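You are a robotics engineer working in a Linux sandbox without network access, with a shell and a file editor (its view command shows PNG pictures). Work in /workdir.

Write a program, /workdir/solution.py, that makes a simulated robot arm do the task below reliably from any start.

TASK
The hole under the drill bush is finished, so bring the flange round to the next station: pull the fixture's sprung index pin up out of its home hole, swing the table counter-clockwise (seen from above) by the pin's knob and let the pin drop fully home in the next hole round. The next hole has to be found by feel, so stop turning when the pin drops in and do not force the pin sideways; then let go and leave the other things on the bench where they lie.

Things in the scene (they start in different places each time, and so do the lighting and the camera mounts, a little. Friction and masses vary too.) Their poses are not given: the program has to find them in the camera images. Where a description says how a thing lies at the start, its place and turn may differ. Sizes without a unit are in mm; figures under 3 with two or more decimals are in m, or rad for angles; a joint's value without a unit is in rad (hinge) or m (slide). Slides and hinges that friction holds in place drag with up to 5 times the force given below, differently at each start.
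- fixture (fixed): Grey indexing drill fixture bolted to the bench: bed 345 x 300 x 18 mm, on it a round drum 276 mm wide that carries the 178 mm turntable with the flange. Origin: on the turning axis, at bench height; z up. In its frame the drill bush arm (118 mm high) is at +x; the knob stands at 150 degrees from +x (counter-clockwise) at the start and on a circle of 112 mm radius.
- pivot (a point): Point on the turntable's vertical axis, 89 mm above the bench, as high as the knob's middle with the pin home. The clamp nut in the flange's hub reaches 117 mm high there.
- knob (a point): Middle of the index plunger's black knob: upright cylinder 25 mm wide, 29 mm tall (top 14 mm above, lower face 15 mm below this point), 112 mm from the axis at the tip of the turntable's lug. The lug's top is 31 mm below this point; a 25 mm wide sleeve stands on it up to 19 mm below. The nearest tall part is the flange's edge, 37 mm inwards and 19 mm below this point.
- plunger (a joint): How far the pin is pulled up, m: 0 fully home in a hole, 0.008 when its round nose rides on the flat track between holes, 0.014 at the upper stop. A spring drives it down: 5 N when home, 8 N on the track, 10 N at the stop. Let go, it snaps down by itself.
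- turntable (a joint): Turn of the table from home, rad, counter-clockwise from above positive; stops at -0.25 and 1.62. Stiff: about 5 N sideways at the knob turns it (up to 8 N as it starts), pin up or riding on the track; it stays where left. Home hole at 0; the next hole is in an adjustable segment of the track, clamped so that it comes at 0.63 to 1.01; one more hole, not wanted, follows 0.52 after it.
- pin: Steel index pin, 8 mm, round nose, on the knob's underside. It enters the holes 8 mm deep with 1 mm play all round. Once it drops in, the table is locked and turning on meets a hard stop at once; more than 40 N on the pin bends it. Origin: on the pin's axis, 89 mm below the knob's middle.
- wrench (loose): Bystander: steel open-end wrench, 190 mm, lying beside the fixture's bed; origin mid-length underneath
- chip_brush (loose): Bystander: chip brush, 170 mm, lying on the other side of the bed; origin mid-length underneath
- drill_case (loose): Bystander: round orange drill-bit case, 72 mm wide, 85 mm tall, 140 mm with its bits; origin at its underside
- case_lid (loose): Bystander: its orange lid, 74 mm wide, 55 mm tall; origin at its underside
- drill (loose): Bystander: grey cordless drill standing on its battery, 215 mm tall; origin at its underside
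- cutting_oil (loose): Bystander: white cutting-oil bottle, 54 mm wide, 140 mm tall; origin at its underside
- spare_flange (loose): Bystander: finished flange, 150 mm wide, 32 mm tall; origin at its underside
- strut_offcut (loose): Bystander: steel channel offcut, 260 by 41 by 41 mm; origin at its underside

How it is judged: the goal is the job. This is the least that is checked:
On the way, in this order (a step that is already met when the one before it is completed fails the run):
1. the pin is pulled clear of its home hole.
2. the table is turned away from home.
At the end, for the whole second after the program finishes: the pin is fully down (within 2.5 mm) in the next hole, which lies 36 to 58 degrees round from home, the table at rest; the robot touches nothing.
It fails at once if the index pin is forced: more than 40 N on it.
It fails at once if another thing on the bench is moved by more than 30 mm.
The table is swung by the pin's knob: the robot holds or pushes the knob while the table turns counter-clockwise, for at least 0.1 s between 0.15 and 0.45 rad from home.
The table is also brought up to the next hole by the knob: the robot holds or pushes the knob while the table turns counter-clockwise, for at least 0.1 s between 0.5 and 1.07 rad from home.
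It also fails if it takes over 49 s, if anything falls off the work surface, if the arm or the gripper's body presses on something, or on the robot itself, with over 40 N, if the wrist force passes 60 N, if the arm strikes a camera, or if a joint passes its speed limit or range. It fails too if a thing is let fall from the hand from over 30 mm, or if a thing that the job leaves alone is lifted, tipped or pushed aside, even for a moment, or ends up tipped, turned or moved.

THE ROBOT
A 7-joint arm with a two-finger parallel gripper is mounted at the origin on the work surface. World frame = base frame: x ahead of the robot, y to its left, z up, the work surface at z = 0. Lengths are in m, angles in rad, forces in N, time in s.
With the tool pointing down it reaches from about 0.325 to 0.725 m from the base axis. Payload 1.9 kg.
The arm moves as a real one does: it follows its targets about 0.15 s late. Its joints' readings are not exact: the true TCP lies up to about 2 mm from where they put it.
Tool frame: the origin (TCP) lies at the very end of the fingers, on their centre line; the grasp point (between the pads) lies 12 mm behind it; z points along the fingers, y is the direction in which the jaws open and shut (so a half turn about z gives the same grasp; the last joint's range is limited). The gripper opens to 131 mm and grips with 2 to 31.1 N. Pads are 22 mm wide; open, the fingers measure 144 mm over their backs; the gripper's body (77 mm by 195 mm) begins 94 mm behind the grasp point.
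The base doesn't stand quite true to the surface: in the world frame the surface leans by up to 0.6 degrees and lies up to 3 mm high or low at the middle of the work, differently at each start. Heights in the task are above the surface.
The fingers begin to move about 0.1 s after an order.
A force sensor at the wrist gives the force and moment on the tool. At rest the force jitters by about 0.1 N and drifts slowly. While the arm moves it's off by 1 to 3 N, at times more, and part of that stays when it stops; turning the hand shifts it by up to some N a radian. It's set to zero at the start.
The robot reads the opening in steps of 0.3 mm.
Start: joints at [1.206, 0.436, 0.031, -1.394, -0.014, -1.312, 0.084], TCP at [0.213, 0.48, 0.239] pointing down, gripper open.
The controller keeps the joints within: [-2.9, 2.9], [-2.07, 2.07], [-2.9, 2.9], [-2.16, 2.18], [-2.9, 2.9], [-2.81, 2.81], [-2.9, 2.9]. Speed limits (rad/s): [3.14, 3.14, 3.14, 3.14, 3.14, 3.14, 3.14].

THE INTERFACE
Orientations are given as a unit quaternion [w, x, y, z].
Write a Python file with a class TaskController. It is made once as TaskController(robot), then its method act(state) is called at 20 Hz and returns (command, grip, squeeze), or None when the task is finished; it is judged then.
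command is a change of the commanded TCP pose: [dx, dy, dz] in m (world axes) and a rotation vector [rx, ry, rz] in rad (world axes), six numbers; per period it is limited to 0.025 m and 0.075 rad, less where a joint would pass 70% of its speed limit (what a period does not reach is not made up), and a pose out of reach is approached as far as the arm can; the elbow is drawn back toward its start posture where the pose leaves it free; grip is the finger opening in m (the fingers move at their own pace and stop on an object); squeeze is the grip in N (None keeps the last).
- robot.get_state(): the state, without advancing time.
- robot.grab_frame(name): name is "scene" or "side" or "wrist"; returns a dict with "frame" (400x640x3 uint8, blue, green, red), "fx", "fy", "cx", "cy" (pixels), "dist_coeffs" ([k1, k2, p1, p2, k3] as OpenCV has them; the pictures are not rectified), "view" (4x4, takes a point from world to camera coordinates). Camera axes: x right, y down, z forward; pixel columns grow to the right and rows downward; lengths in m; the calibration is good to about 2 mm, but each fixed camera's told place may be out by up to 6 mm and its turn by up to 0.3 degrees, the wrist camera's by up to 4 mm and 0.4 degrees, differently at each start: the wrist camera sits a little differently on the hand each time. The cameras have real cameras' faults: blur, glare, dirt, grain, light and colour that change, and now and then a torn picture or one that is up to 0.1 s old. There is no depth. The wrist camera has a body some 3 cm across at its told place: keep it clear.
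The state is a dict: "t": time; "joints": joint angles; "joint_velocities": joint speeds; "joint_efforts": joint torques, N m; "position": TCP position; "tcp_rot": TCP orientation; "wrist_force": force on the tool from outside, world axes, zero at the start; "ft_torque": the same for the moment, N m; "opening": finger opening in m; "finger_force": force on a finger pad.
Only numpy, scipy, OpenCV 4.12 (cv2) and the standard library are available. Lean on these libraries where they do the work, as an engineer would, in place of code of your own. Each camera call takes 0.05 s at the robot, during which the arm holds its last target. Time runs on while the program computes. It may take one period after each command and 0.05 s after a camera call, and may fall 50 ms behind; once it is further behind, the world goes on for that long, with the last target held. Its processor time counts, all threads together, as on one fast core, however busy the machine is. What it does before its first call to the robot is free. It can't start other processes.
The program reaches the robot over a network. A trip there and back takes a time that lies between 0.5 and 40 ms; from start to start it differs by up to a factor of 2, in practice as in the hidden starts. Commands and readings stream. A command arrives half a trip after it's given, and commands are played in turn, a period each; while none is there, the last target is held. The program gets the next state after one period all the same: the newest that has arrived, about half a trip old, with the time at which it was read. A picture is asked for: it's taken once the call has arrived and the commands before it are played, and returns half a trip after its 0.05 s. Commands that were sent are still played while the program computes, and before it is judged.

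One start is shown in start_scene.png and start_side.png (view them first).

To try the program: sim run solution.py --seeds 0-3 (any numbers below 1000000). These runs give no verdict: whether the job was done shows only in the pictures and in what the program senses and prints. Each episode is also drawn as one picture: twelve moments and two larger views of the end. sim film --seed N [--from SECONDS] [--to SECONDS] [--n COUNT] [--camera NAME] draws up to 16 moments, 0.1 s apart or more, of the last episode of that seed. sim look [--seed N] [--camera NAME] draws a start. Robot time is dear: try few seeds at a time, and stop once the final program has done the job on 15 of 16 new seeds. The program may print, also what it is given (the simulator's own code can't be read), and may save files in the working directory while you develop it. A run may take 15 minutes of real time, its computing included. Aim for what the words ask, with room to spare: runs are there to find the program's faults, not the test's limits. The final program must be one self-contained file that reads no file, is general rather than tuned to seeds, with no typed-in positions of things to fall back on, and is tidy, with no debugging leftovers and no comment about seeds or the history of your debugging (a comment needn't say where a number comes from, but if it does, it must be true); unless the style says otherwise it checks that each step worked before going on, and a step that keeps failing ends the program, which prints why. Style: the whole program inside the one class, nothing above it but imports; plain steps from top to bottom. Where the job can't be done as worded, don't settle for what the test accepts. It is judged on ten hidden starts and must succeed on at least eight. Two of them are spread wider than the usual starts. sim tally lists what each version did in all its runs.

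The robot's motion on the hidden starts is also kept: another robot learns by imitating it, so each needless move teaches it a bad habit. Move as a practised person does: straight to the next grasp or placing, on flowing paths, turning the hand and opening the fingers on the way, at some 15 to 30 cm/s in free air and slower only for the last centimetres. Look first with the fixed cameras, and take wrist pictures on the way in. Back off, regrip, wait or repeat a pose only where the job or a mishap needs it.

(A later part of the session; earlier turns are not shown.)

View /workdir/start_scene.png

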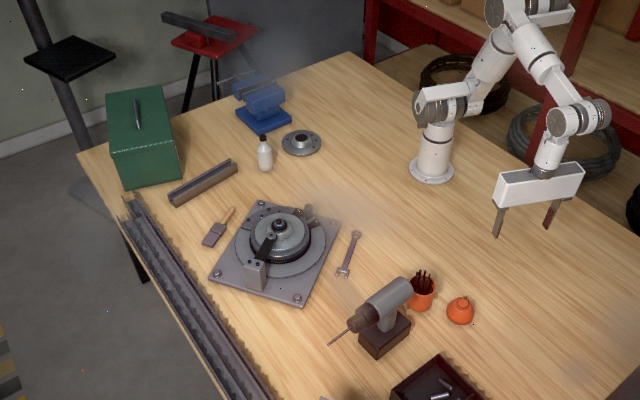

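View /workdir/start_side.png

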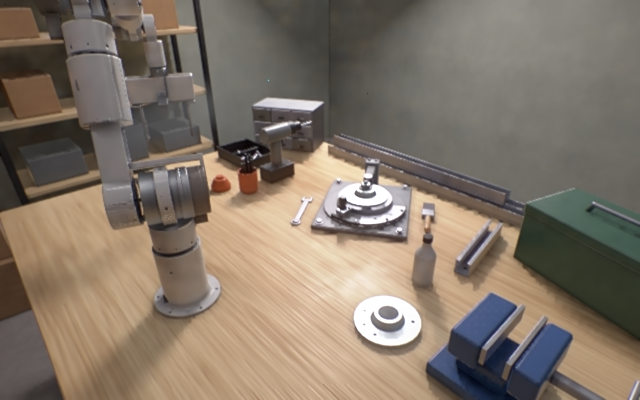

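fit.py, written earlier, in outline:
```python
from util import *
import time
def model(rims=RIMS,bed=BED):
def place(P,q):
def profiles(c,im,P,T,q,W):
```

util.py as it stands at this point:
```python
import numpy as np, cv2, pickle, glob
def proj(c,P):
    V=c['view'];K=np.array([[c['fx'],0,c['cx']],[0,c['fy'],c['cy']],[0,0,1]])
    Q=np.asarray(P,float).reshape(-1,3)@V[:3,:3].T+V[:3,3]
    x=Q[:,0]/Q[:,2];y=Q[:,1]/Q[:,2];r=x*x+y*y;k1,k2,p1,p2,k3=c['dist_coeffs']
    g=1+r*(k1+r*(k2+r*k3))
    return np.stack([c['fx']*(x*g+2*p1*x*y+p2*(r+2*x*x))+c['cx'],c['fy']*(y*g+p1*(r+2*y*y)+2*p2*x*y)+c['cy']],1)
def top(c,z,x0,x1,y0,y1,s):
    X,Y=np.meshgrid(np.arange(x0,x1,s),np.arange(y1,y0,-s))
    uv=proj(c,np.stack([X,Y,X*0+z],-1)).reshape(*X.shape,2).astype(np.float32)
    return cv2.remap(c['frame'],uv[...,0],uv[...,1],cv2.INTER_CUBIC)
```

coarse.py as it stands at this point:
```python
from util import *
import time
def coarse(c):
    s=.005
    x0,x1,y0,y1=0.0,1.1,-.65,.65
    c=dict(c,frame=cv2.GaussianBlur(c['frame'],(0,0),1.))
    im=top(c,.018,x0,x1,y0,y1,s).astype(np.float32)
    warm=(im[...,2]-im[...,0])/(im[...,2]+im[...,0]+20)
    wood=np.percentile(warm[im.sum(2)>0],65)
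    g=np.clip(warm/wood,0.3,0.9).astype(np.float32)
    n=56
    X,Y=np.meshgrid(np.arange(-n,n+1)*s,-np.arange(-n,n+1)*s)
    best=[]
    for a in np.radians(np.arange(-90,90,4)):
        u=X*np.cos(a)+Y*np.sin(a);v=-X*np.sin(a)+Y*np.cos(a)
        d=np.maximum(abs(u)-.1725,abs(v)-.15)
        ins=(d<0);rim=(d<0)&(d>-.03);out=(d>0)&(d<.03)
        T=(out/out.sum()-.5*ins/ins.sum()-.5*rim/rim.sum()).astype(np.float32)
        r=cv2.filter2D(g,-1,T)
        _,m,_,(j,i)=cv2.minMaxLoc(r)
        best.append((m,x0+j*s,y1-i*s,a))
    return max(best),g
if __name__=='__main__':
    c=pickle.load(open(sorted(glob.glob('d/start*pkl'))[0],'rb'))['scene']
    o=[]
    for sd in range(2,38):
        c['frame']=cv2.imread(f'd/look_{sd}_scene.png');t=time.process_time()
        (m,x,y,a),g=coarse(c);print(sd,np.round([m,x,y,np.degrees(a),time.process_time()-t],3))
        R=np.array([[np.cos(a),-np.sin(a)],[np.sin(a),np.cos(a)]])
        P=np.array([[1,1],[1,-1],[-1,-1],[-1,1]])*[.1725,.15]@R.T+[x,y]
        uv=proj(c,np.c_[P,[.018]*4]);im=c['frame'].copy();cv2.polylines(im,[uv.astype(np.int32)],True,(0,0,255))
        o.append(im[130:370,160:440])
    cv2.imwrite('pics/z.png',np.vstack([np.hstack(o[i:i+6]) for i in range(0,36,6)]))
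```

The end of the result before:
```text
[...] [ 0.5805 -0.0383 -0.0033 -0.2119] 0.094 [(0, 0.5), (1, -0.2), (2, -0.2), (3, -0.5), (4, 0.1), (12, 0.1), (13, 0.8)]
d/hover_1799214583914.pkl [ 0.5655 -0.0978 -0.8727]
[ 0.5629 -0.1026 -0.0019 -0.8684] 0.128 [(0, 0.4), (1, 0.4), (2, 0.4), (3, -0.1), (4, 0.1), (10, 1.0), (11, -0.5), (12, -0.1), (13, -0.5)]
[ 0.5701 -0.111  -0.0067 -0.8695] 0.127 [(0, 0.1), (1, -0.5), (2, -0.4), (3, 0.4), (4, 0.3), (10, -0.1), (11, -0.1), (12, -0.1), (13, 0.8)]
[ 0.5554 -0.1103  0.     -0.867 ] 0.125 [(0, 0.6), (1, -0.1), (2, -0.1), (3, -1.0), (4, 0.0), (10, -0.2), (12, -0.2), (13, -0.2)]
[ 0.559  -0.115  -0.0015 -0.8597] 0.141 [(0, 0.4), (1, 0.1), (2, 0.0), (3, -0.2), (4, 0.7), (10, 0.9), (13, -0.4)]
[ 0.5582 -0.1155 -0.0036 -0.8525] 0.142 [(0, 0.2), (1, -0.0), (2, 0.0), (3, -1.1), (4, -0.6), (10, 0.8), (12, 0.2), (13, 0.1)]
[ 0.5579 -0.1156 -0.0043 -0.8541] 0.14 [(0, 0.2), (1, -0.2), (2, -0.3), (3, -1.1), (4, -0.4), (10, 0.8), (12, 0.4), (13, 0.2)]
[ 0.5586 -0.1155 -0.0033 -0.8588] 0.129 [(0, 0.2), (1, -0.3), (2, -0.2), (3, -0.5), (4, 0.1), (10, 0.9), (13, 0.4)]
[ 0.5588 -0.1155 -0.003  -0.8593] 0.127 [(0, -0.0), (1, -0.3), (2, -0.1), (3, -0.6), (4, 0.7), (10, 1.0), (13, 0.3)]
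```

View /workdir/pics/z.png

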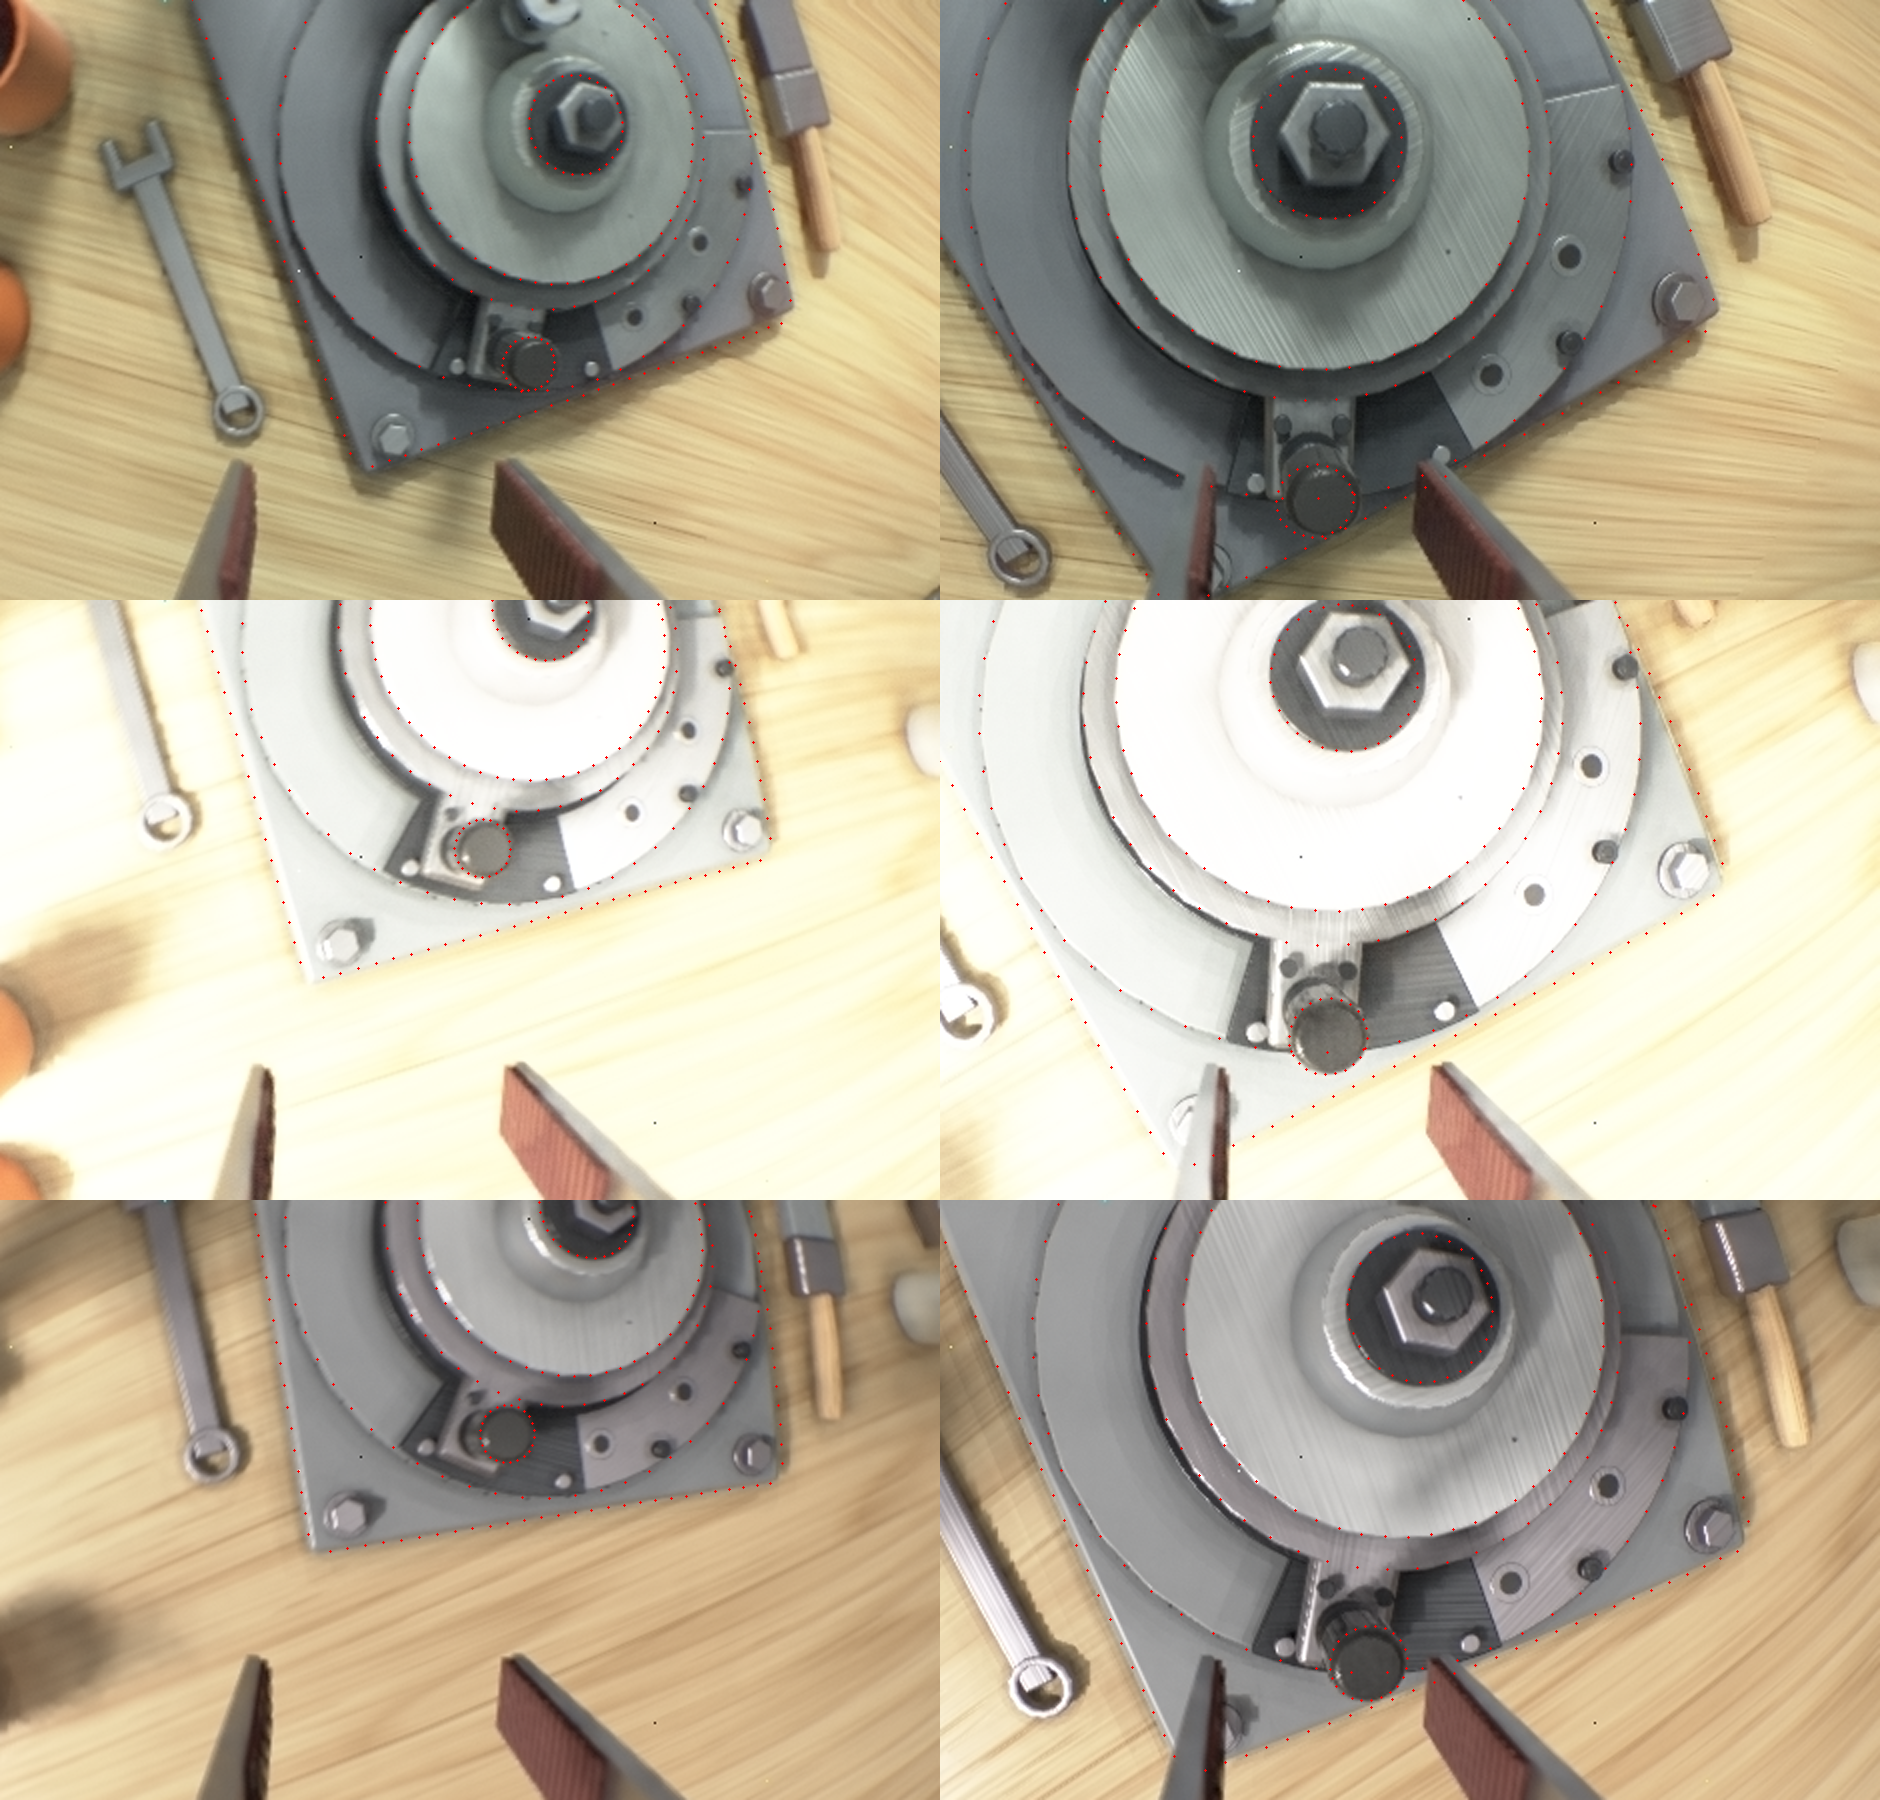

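```bash
cd /workdir; export OPENBLAS_NUM_THREADS=1; cat > calib.py <<'E'
from fit import *
from scipy.optimize import least_squares
cv2.setNumThreads(1)
def mk(m):
    rims=[(0,0,m[0],m[1],56),(0,0,m[2],.058,48),(0,0,m[3],.070,56),(0,0,m[4],m[5],32),(*K,m[6],m[7],24)]
    return model(rims,(m[8],m[8]+.345,m[9],m[10]))
m=np.array([.1375,.034,.0888,.0748,.023,.094,.012,.102,-.15,.15,.018]);m0=m.copy()
pics=[]
for n,f in enumerate(sorted(glob.glob('d/hover*pkl'))):
    d=pickle.load(open(f,'rb'));x,y,a=d['est']
    for i,c in enumerate(d['pics']):
        if (n,i) in((0,2),(2,2)):continue
        pics.append([c,fit(c,[x,y,0,a],*mk(m)[:2])[0]])
for it in range(4):
    P,T,L=mk(m);obs=[]
    for p in pics:
        c,q=p;im=cv2.GaussianBlur(np.log(c['frame'].astype(np.float32)+20),(0,0),.8)
        uv,n,J,G,s,ok=profiles(c,im,P,T,q,3);k=G.argmax(1);g=G.max(1);ok&=(k>0)&(k<len(s)-1)
        obs.append((uv+s[k][:,None]*n,n,np.sqrt(ok*g/(g+.15))))
    def res(v):
        P=mk(v[:11])[0]
        return np.concatenate([((proj(p[0],place(P,q))-u)*n).sum(1)*w for p,q,(u,n,w) in zip(pics,v[11:].reshape(-1,4),obs)]+[(v[:11]-m0)*np.array([8,.3,8,8,.3,.3,1,1,.3,8,1])*1e3])
    r=least_squares(res,np.r_[m,np.concatenate([p[1] for p in pics])],loss='cauchy',f_scale=.5,x_scale=1e-3,max_nfev=15)
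    m=r.x[:11];print(m)
    for p,q in zip(pics,r.x[11:].reshape(-1,4)):p[1]=q
for p in pics:print(p[1])
o=[]
for c,q in [pics[i] for i in (4,10,15,21)]:
    s=.0004;X,Y=np.meshgrid(np.arange(-.17,0,s),np.arange(.15,-.13,-s))
    uv=proj(c,place(np.stack([X,Y,X*0+.041],-1).reshape(-1,3),q)).reshape(*X.shape,2).astype(np.float32)
    im=cv2.remap(c['frame'],uv,None,cv2.INTER_CUBIC)
    for a in (-.3,-.2,0,.5,.6):
        a+=np.radians(150);cv2.line(im,*[(int((r*np.cos(a)+.17)/s),int((.15-r*np.sin(a))/s)) for r in(.09,.14)],(0,0,255))
    o.append(im)
cv2.imwrite('pics/z.png',np.hstack(o))
from scipy.spatial.transform import Rotation as Rot
o=[]
for c,q in [pics[i] for i in (4,10,15,21)]:
    st=c['before'];R=Rot.from_quat(st['tcp_rot'],scalar_first=True);h=st['opening']/2
    im=cv2.resize(c['frame'][215:345,280:480],None,fx=4,fy=4,interpolation=cv2.INTER_CUBIC)
    for sg in(1,-1):
        u=proj(c,R.apply([[.011,sg*h,0],[-.011,sg*h,0],[-.011,sg*h,-.04],[.011,sg*h,-.04]])+st['position'])
        cv2.polylines(im,[np.rint((u-[280,215])*4+1.5).astype(np.int32)],True,(0,255,0))
    o.append(im)
cv2.imwrite('pics/z2.png',np.vstack([np.hstack(o[:2]),np.hstack(o[2:])]))
E
python3 calib.py
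```

View /workdir/pics/z.png

View /workdir/pics/z2.png

```text
[ 0.1369  0.0337  0.0888  0.0748  0.0238  0.0963  0.0121  0.1019 -0.1498  0.1499  0.0157]
[ 0.1369  0.0338  0.0888  0.0748  0.0239  0.097   0.0121  0.1019 -0.1502  0.15    0.0143]
[ 0.1368  0.0339  0.0888  0.0748  0.0239  0.0971  0.0122  0.1017 -0.1504  0.15    0.0134]
[ 0.1369  0.0336  0.0888  0.0748  0.0239  0.0971  0.0122  0.1017 -0.1506  0.15    0.0128]
[ 0.5552  0.1454 -0.0041  0.6694]
[ 0.5549  0.1468 -0.0039  0.6621]
[ 0.5547  0.1471 -0.0037  0.6637]
[ 0.5549  0.1471 -0.0031  0.6641]
[ 0.5548  0.1471 -0.0031  0.6648]
[ 0.5441  0.0361  0.0002 -0.0322]
[ 0.5441  0.038   0.0016 -0.0194]
[ 0.5441  0.038   0.0013 -0.0155]
[ 0.544   0.038   0.001  -0.0132]
[ 0.5441  0.0379  0.0015 -0.0129]
[ 0.5441  0.0379  0.0015 -0.0137]
[ 0.5797 -0.0395 -0.0053 -0.2202]
[ 0.58   -0.0377 -0.003  -0.2146]
[ 0.5798 -0.0377 -0.0031 -0.2113]
[ 0.5799 -0.0379 -0.0027 -0.2121]
[ 0.5799 -0.0379 -0.0027 -0.2126]
[ 0.5567 -0.1104  0.006  -0.8633]
[ 0.5575 -0.1155 -0.0034 -0.8599]
[ 0.5576 -0.1153 -0.0034 -0.8569]
[ 0.5575 -0.1152 -0.0034 -0.8568]
[ 0.5576 -0.1153 -0.0032 -0.8576]
[ 0.5576 -0.1153 -0.0032 -0.8587]
```

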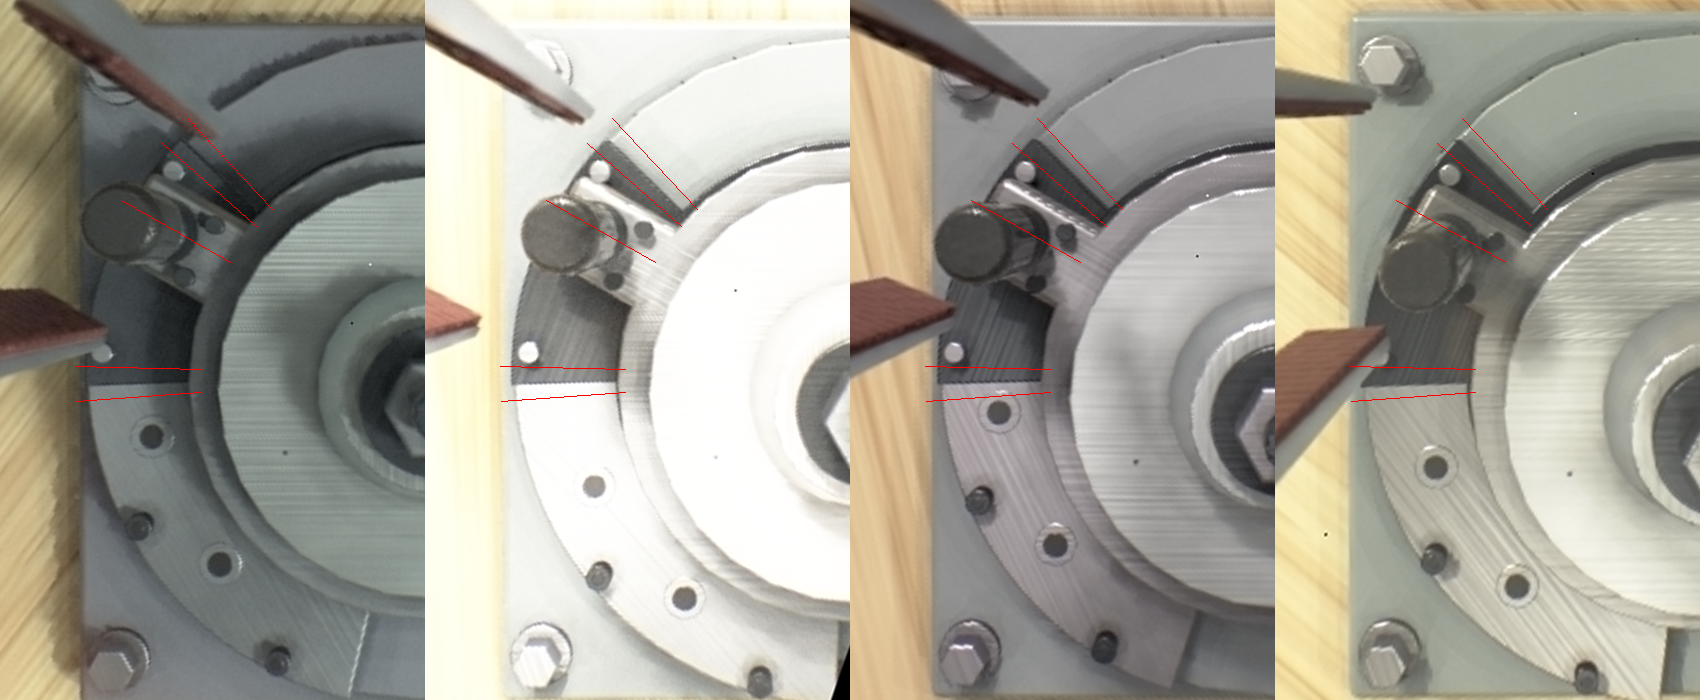

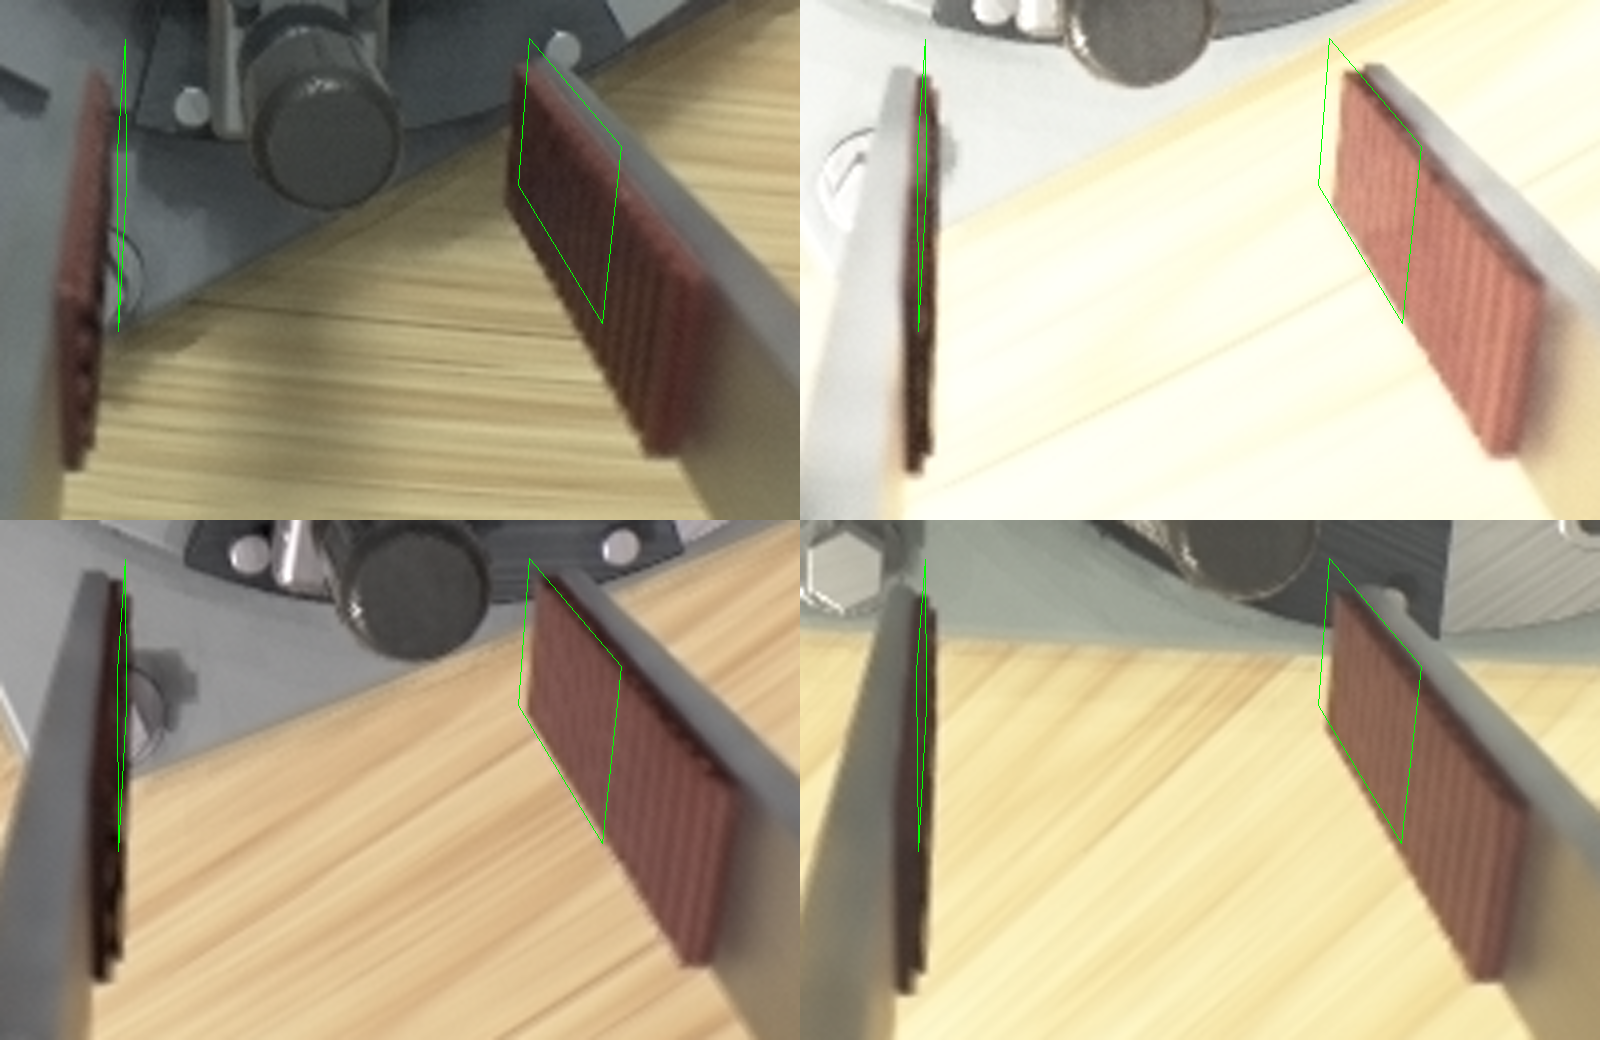

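```bash
cd /workdir; cat > base.py <<'E'
import cv2
import numpy as np
from scipy.optimize import least_squares
from scipy.spatial.transform import Rotation


class TaskController:
    DT = 0.05
    BED_X, BED_Y, BED_TOP = (-0.150, 0.195), 0.150, 0.018
    KNOB_ANGLE, KNOB_CIRCLE, KNOB_HEIGHT, KNOB_WIDTH = np.radians(150), 0.112, 0.089, 0.025

    def __init__(self, robot):
        cv2.setNumThreads(1)
        self.robot = robot
        self.points, self.tangents = self.edge_model()
        self.steps = self.run()

    def act(self, state):
        self.state = state
        return next(self.steps, None)

    def edge_model(self):
        """Points on the fixture's sharp edges and the edges' directions, in the fixture's frame."""
        points, tangents = [], []
        knob = self.KNOB_CIRCLE * self.direction(self.KNOB_ANGLE)
        for centre, radius, height, count in (
                (0, 0.137, 0.034, 48),       # drum
                (0, 0.089, 0.058, 48),       # turntable
                (0, 0.075, 0.070, 48),       # flange
                (0, 0.024, 0.097, 28),       # clamp washer
                (knob, 0.012, 0.102, 24)):   # knob's top
            for angle in np.linspace(0, 2 * np.pi, count, endpoint=False):
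                points.append(centre + radius * self.direction(angle) + [0, 0, height])
                tangents.append(self.direction(angle + np.pi / 2))
        (back, front), side = self.BED_X, self.BED_Y
        corners = np.array([[back, -side, 0.014], [front, -side, 0.014], [front, side, 0.014], [back, side, 0.014]])
        lines = [(a, b, 26) for a, b in zip(corners, np.roll(corners, -1, axis=0))]
        for angle in (-0.25, 0.55):          # the ends of the dark part of the track
            ray = self.direction(self.KNOB_ANGLE + angle)
            lines.append((0.098 * ray + [0, 0, 0.041], 0.136 * ray + [0, 0, 0.041], 10))
        for a, b, count in lines:
            points.extend(np.linspace(a, b, count + 2)[1:-1])
            tangents.extend([(b - a) / np.linalg.norm(b - a)] * count)
        return np.array(points), np.array(tangents)

    @staticmethod
    def direction(angle):
        return np.array([np.cos(angle), np.sin(angle), 0.0])

    @staticmethod
    def camera_matrix(shot):
        return np.array([[shot["fx"], 0, shot["cx"]], [0, shot["fy"], shot["cy"]], [0, 0, 1]])

    def project(self, shot, pose, points):
        """Pixels of points of the fixture, when it stands at pose (x, y, z, yaw)."""
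        view = shot["view"]
        turn = view[:3, :3] @ Rotation.from_euler("z", pose[3]).as_matrix()
        shift = view[:3, :3] @ pose[:3] + view[:3, 3]
        return cv2.projectPoints(points, cv2.Rodrigues(turn)[0], shift, self.camera_matrix(shot),
                                 np.asarray(shot["dist_coeffs"], float))[0][:, 0]

    def find_bed(self, shot):
        """Centre, yaw (up to a half turn) and contrast of the grey rectangle on the wooden bench."""
        cell, corner, size = 0.007, np.array([-0.1, -0.8]), (170, 228)
        matrix, view = self.camera_matrix(shot), shot["view"]
        plane = np.array([[cell, 0, corner[0]], [0, cell, corner[1]], [0, 0, self.BED_TOP], [0, 0, 1]])
        image = cv2.GaussianBlur(cv2.undistort(shot["frame"], matrix, shot["dist_coeffs"]), (0, 0), 1.2)
        top = cv2.warpPerspective(image, matrix @ view[:3] @ plane, size,
                                  flags=cv2.INTER_LINEAR | cv2.WARP_INVERSE_MAP).astype(np.float32)
        warmth = (top[..., 2] - top[..., 0]) / (top[..., 2] + top[..., 0] + 20)
        wood = np.clip(warmth / np.percentile(warmth[top.any(axis=2)], 65), 0.3, 0.9).astype(np.float32)
        x, y = np.meshgrid(*[np.arange(-38, 39) * cell] * 2)
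        found = []
        for yaw in np.radians(np.arange(-90, 90, 5)):
            along, across = x * np.cos(yaw) + y * np.sin(yaw), y * np.cos(yaw) - x * np.sin(yaw)
            outside = np.maximum(abs(along) - np.ptp(self.BED_X) / 2, abs(across) - self.BED_Y)
            bed, rim, around = outside < 0, abs(outside + 0.015) < 0.015, abs(outside - 0.015) < 0.015
            kernel = around / around.sum() - (bed / bed.sum() + rim / rim.sum()) / 2
            _, contrast, _, at = cv2.minMaxLoc(cv2.filter2D(wood, -1, kernel.astype(np.float32)))
            found.append((contrast, *(corner + cell * np.array(at)), yaw))
        return max(found)

    def edge_profiles(self, shot, image, pose, reach):
        """Edge strength across each model edge in view, the offsets sampled (px) and px per unit of pose."""
        pixels = self.project(shot, pose, self.points)
        seen = ((pixels > 4) & (pixels < np.array(image.shape[1::-1]) - 5)).all(axis=1)
        seen[0] = True
        points, pixels = self.points[seen], pixels[seen]
        along = self.project(shot, pose, points + 1e-3 * self.tangents[seen]) - pixels
        along /= np.linalg.norm(along, axis=1, keepdims=True)
        across = along[:, ::-1] * [1, -1]
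        slopes = np.stack([((self.project(shot, pose + nudge, points) - pixels) * across).sum(axis=1) / 1e-4
                           for nudge in 1e-4 * np.eye(4)], axis=1)
        offsets = np.arange(-reach - 1, reach + 1.1, 0.5)
        samples = pixels[:, None] + offsets[:, None] * across[:, None]
        colours = sum(cv2.remap(image, (samples + k * along[:, None]).astype(np.float32), None, cv2.INTER_LINEAR,
                                borderMode=cv2.BORDER_REPLICATE) for k in (-2, 0, 2)) / 3
        steps = np.linalg.norm(colours[:, 4:] - colours[:, :-4], axis=2)
        return steps / (steps + 0.15), offsets[2:-2], slopes

    def fit_fixture(self, shot, pose, span):
        """Lay the edge model on a picture, within span (m) of pose. Gives the pose and the share of edges met."""
        image = cv2.GaussianBlur(cv2.LUT(shot["frame"], np.log(np.arange(20, 276, dtype=np.float32))), (5, 5), 0.8)
        strength, offsets, slopes = self.edge_profiles(shot, image, pose, 40)
        strength = cv2.GaussianBlur(strength - cv2.blur(strength, (25, 1)), (13, 1), 2.5)
        grid = np.linspace(-span, span, 13)
        trials = np.stack(np.meshgrid(grid, grid, [0.0], 5 * grid[::2]), axis=-1).reshape(-1, 4)
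        columns = np.rint(2 * (np.einsum("ik,jk->ij", trials, slopes) - offsets[0])).astype(int)
        scores = strength[np.arange(len(slopes)), columns.clip(0, len(offsets) - 1)].sum(axis=1)
        pose = pose + trials[scores.argmax()]
        for reach in (4, 2.5):
            strength, offsets, slopes = self.edge_profiles(shot, image, pose, reach)
            misses = offsets[strength.argmax(axis=1)]
            weights = np.sqrt(strength.max(axis=1)) * (abs(misses) < reach)
            system = np.vstack([slopes * weights[:, None], [0, 0, 300, 0]])
            wanted = np.append(misses * weights, -300 * pose[2])
            change = least_squares(lambda d: system @ d - wanted, np.zeros(4), jac=lambda d: system.copy(),
                                   loss="soft_l1", f_scale=0.3, x_scale=[1e-3, 1e-3, 1e-3, 1e-2], max_nfev=8).x
            pose = pose + change
        return pose, np.mean((abs(misses - slopes @ change) < 1.0) & (weights > 0.5))
E
cat > tv.py <<'E'
from util import *
import time
from base import TaskController as T
T.run=lambda s:None
np.set_printoptions(precision=4,suppress=True,linewidth=200)
s=T(None)
def locate(c):
    t=time.process_time()
    m,x,y,a=s.find_bed(c);t1=time.process_time()-t
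    r=[s.fit_fixture(c,np.r_[np.array([x,y,0])-.0225*s.direction(b),b],.018) for b in (a,a+np.pi)]
    print(round(m,2),r[0][0],np.round([r[0][1],r[1][1],t1,time.process_time()-t],3));return r[0][0]
for f in sorted(glob.glob('d/hover*pkl')):
    d=pickle.load(open(f,'rb'));q=locate(d['fixed']['scene'])
    print('   side',s.fit_fixture(d['fixed']['side'],q,.018));locate(d['fixed']['side'])
    for c in d['pics']:
        t=time.process_time();r=s.fit_fixture(c,q,.018);print('   ',r[0],round(r[1],2),round(time.process_time()-t,3),'wrong',np.round([s.fit_fixture(c,q+e,.018)[1] for e in([.04,0,0,0],[0,0,0,.3],[0,0,0,np.pi])],2))
c=d['fixed']['scene']
for sd in range(2,38):
    c['frame']=cv2.imread(f'd/look_{sd}_scene.png');locate(c)
E
python3 tv.py
```

```text
0.46 [ 0.5613  0.1445 -0.0104  0.6469] [0.656 0.353 0.14  0.202]
   side (array([ 0.5504,  0.1291, -0.0018,  0.6481]), np.float64(0.55))
0.46 [ 0.5495  0.1279 -0.0012  0.6477] [0.538 0.406 0.112 0.167]
    [ 0.5553  0.1452 -0.005   0.6625] 0.63 0.024 wrong [0.21 0.51 0.6 ]
    [ 0.555   0.1467 -0.0049  0.6626] 0.78 0.024 wrong [0.15 0.56 0.73]
    [ 0.5548  0.1469 -0.0046  0.6651] 0.71 0.023 wrong [0.16 0.53 0.7 ]
    [ 0.5548  0.147  -0.0044  0.6649] 0.71 0.023 wrong [0.16 0.45 0.7 ]
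    [ 0.555   0.147  -0.004   0.6647] 0.73 0.023 wrong [0.19 0.36 0.69]
    [ 0.5548  0.1469 -0.004   0.6657] 0.73 0.025 wrong [0.19 0.34 0.61]
0.49 [ 0.5378  0.0337 -0.0001 -0.0317] [0.681 0.456 0.124 0.18 ]
   side (array([ 0.5581,  0.045 , -0.0122, -0.028 ]), np.float64(0.5375))
0.39 [ 0.5588  0.0451 -0.013  -0.0389] [0.556 0.338 0.122 0.177]
    [ 0.5442  0.0361 -0.     -0.0293] 0.74 0.02 wrong [0.31 0.46 0.63]
    [ 0.5442  0.0378  0.0005 -0.0188] 0.77 0.022 wrong [0.16 0.54 0.69]
    [ 0.5441  0.0379  0.0004 -0.0154] 0.71 0.021 wrong [0.19 0.47 0.6 ]
    [ 0.5441  0.0379  0.0005 -0.014 ] 0.69 0.022 wrong [0.13 0.52 0.57]
    [ 0.5441  0.0377  0.001  -0.0139] 0.68 0.023 wrong [0.18 0.48 0.53]
    [ 0.5442  0.0377  0.001  -0.0143] 0.68 0.024 wrong [0.19 0.46 0.54]
0.51 [ 0.5887 -0.0359  0.0022 -0.2386] [0.662 0.462 0.123 0.181]
   side (array([ 0.5773, -0.0448, -0.0036, -0.18  ]), np.float64(0.46875))
0.41 [ 0.5774 -0.0459 -0.0036 -0.1845] [0.434 0.378 0.114 0.164]
    [ 0.58   -0.0395 -0.0045 -0.2243] 0.66 0.017 wrong [0.19 0.47 0.51]
    [ 0.5801 -0.0379 -0.0033 -0.216 ] 0.78 0.017 wrong [0.23 0.49 0.62]
    [ 0.5804 -0.0383 -0.0047 -0.2127] 0.6 0.018 wrong [0.19 0.52 0.61]
    [ 0.5798 -0.0379 -0.0034 -0.2122] 0.7 0.019 wrong [0.25 0.49 0.64]
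    [ 0.5799 -0.038  -0.0031 -0.2136] 0.69 0.018 wrong [0.12 0.48 0.62]
    [ 0.5799 -0.038  -0.0031 -0.2137] 0.7 0.019 wrong [0.21 0.5  0.62]
0.47 [ 0.5641 -0.1024 -0.0011 -0.8734] [0.681 0.366 0.118 0.167]
   side (array([ 0.5599, -0.12  , -0.0004, -0.9722]), np.float64(0.421875))
0.36 [ 0.5589 -0.1204 -0.0002 -0.9727] [0.431 0.309 0.116 0.167]
    [ 0.5565 -0.1177 -0.0032 -0.8601] 0.58 0.019 wrong [0.24 0.47 0.54]
    [ 0.5576 -0.1157 -0.0037 -0.8549] 0.75 0.019 wrong [0.16 0.49 0.59]
    [ 0.5576 -0.1154 -0.0036 -0.8561] 0.73 0.02 wrong [0.2  0.49 0.59]
    [ 0.5577 -0.1153 -0.0033 -0.8555] 0.7 0.019 wrong [0.2  0.49 0.56]
    [ 0.5582 -0.1153 -0.0025 -0.8547] 0.62 0.02 wrong [0.17 0.48 0.52]
    [ 0.5582 -0.1153 -0.0025 -0.8545] 0.61 0.02 wrong [0.2  0.49 0.52]
0.47 [ 0.5641 -0.1024 -0.0011 -0.8734] [0.681 0.366 0.113 0.162]
0.51 [ 0.5932 -0.0265  0.01   -0.2505] [0.638 0.488 0.112 0.165]
0.46 [ 0.7006 -0.0192 -0.0122 -0.3252] [0.756 0.459 0.111 0.162]
0.51 [ 0.6166  0.0236  0.0152 -0.0345] [0.712 0.391 0.111 0.162]
0.52 [ 0.6041  0.0337  0.0043 -0.0673] [0.616 0.381 0.111 0.159]
0.51 [0.6757 0.0881 0.0233 0.0624] [0.684 0.4   0.125 0.177]
0.52 [ 0.6566  0.1602 -0.0007  0.1643] [0.622 0.338 0.125 0.175]
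0.53 [0.6111 0.0399 0.013  0.4136] [0.716 0.406 0.114 0.164]
0.48 [ 0.5952 -0.0498  0.0253 -0.4161] [0.541 0.341 0.114 0.161]
0.5 [ 0.6351  0.0384 -0.0009 -0.6954] [0.641 0.438 0.115 0.165]
0.53 [ 0.6622  0.1366 -0.0001 -0.2154] [0.616 0.331 0.115 0.165]
0.53 [ 0.6034  0.0816 -0.      0.0659] [0.653 0.35  0.114 0.168]
0.46 [0.5952 0.0577 0.0128 0.4944] [0.612 0.334 0.115 0.169]
0.48 [ 0.5826  0.0936  0.0208 -0.4694] [0.65  0.412 0.128 0.18 ]
0.41 [ 0.6219 -0.0276  0.0094 -0.0592] [0.678 0.378 0.126 0.179]
0.52 [ 0.5877 -0.1003 -0.     -0.4646] [0.678 0.459 0.127 0.18 ]
0.53 [ 0.6364  0.0916  0.0105 -0.0992] [0.669 0.4   0.128 0.182]
0.52 [ 0.6525  0.0875 -0.0034 -0.3495] [0.659 0.347 0.128 0.181]
0.5 [ 0.5409 -0.0106  0.0192  0.0784] [0.691 0.397 0.128 0.183]
0.5 [ 0.6599  0.0999  0.0261 -0.3959] [0.647 0.403 0.125 0.179]
0.48 [ 0.5816  0.0133 -0.0091  0.3194] [0.662 0.412 0.125 0.178]
0.51 [ 0.6073  0.0344 -0.0034 -0.5048] [0.612 0.422 0.126 0.178]
0.49 [ 0.6    -0.0772  0.0177 -0.5411] [0.603 0.344 0.125 0.178]
0.51 [ 0.6527 -0.1121 -0.011   0.0836] [0.628 0.381 0.123 0.174]
0.51 [0.5633 0.0683 0.012  0.117 ] [0.719 0.384 0.126 0.18 ]
0.43 [ 0.6352  0.04   -0.0162  0.2004] [0.606 0.322 0.124 0.178]
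0.53 [0.6062 0.0989 0.0058 0.0572] [0.662 0.375 0.125 0.177]
0.43 [ 0.5657  0.1158 -0.0118  0.3424] [0.675 0.381 0.126 0.179]
0.52 [ 0.6179 -0.0675  0.0244  0.2606] [0.631 0.334 0.125 0.18 ]
0.52 [ 0.6737  0.0137  0.0092 -0.009 ] [0.706 0.406 0.126 0.179]
0.51 [ 0.5553  0.0452 -0.0029 -0.2672] [0.712 0.397 0.126 0.179]
0.53 [ 0.5662  0.1315 -0.0156 -0.0003] [0.666 0.406 0.127 0.181]
0.48 [ 0.5624  0.0776  0.0077 -0.1584] [0.691 0.425 0.126 0.179]
0.51 [0.5772 0.021  0.0069 0.4403] [0.7   0.359 0.124 0.177]
0.52 [ 0.6433  0.0421 -0.0014 -0.1466] [0.669 0.388 0.124 0.178]
0.44 [ 0.6152 -0.0944 -0.0257 -0.1324] [0.675 0.375 0.123 0.177]
```

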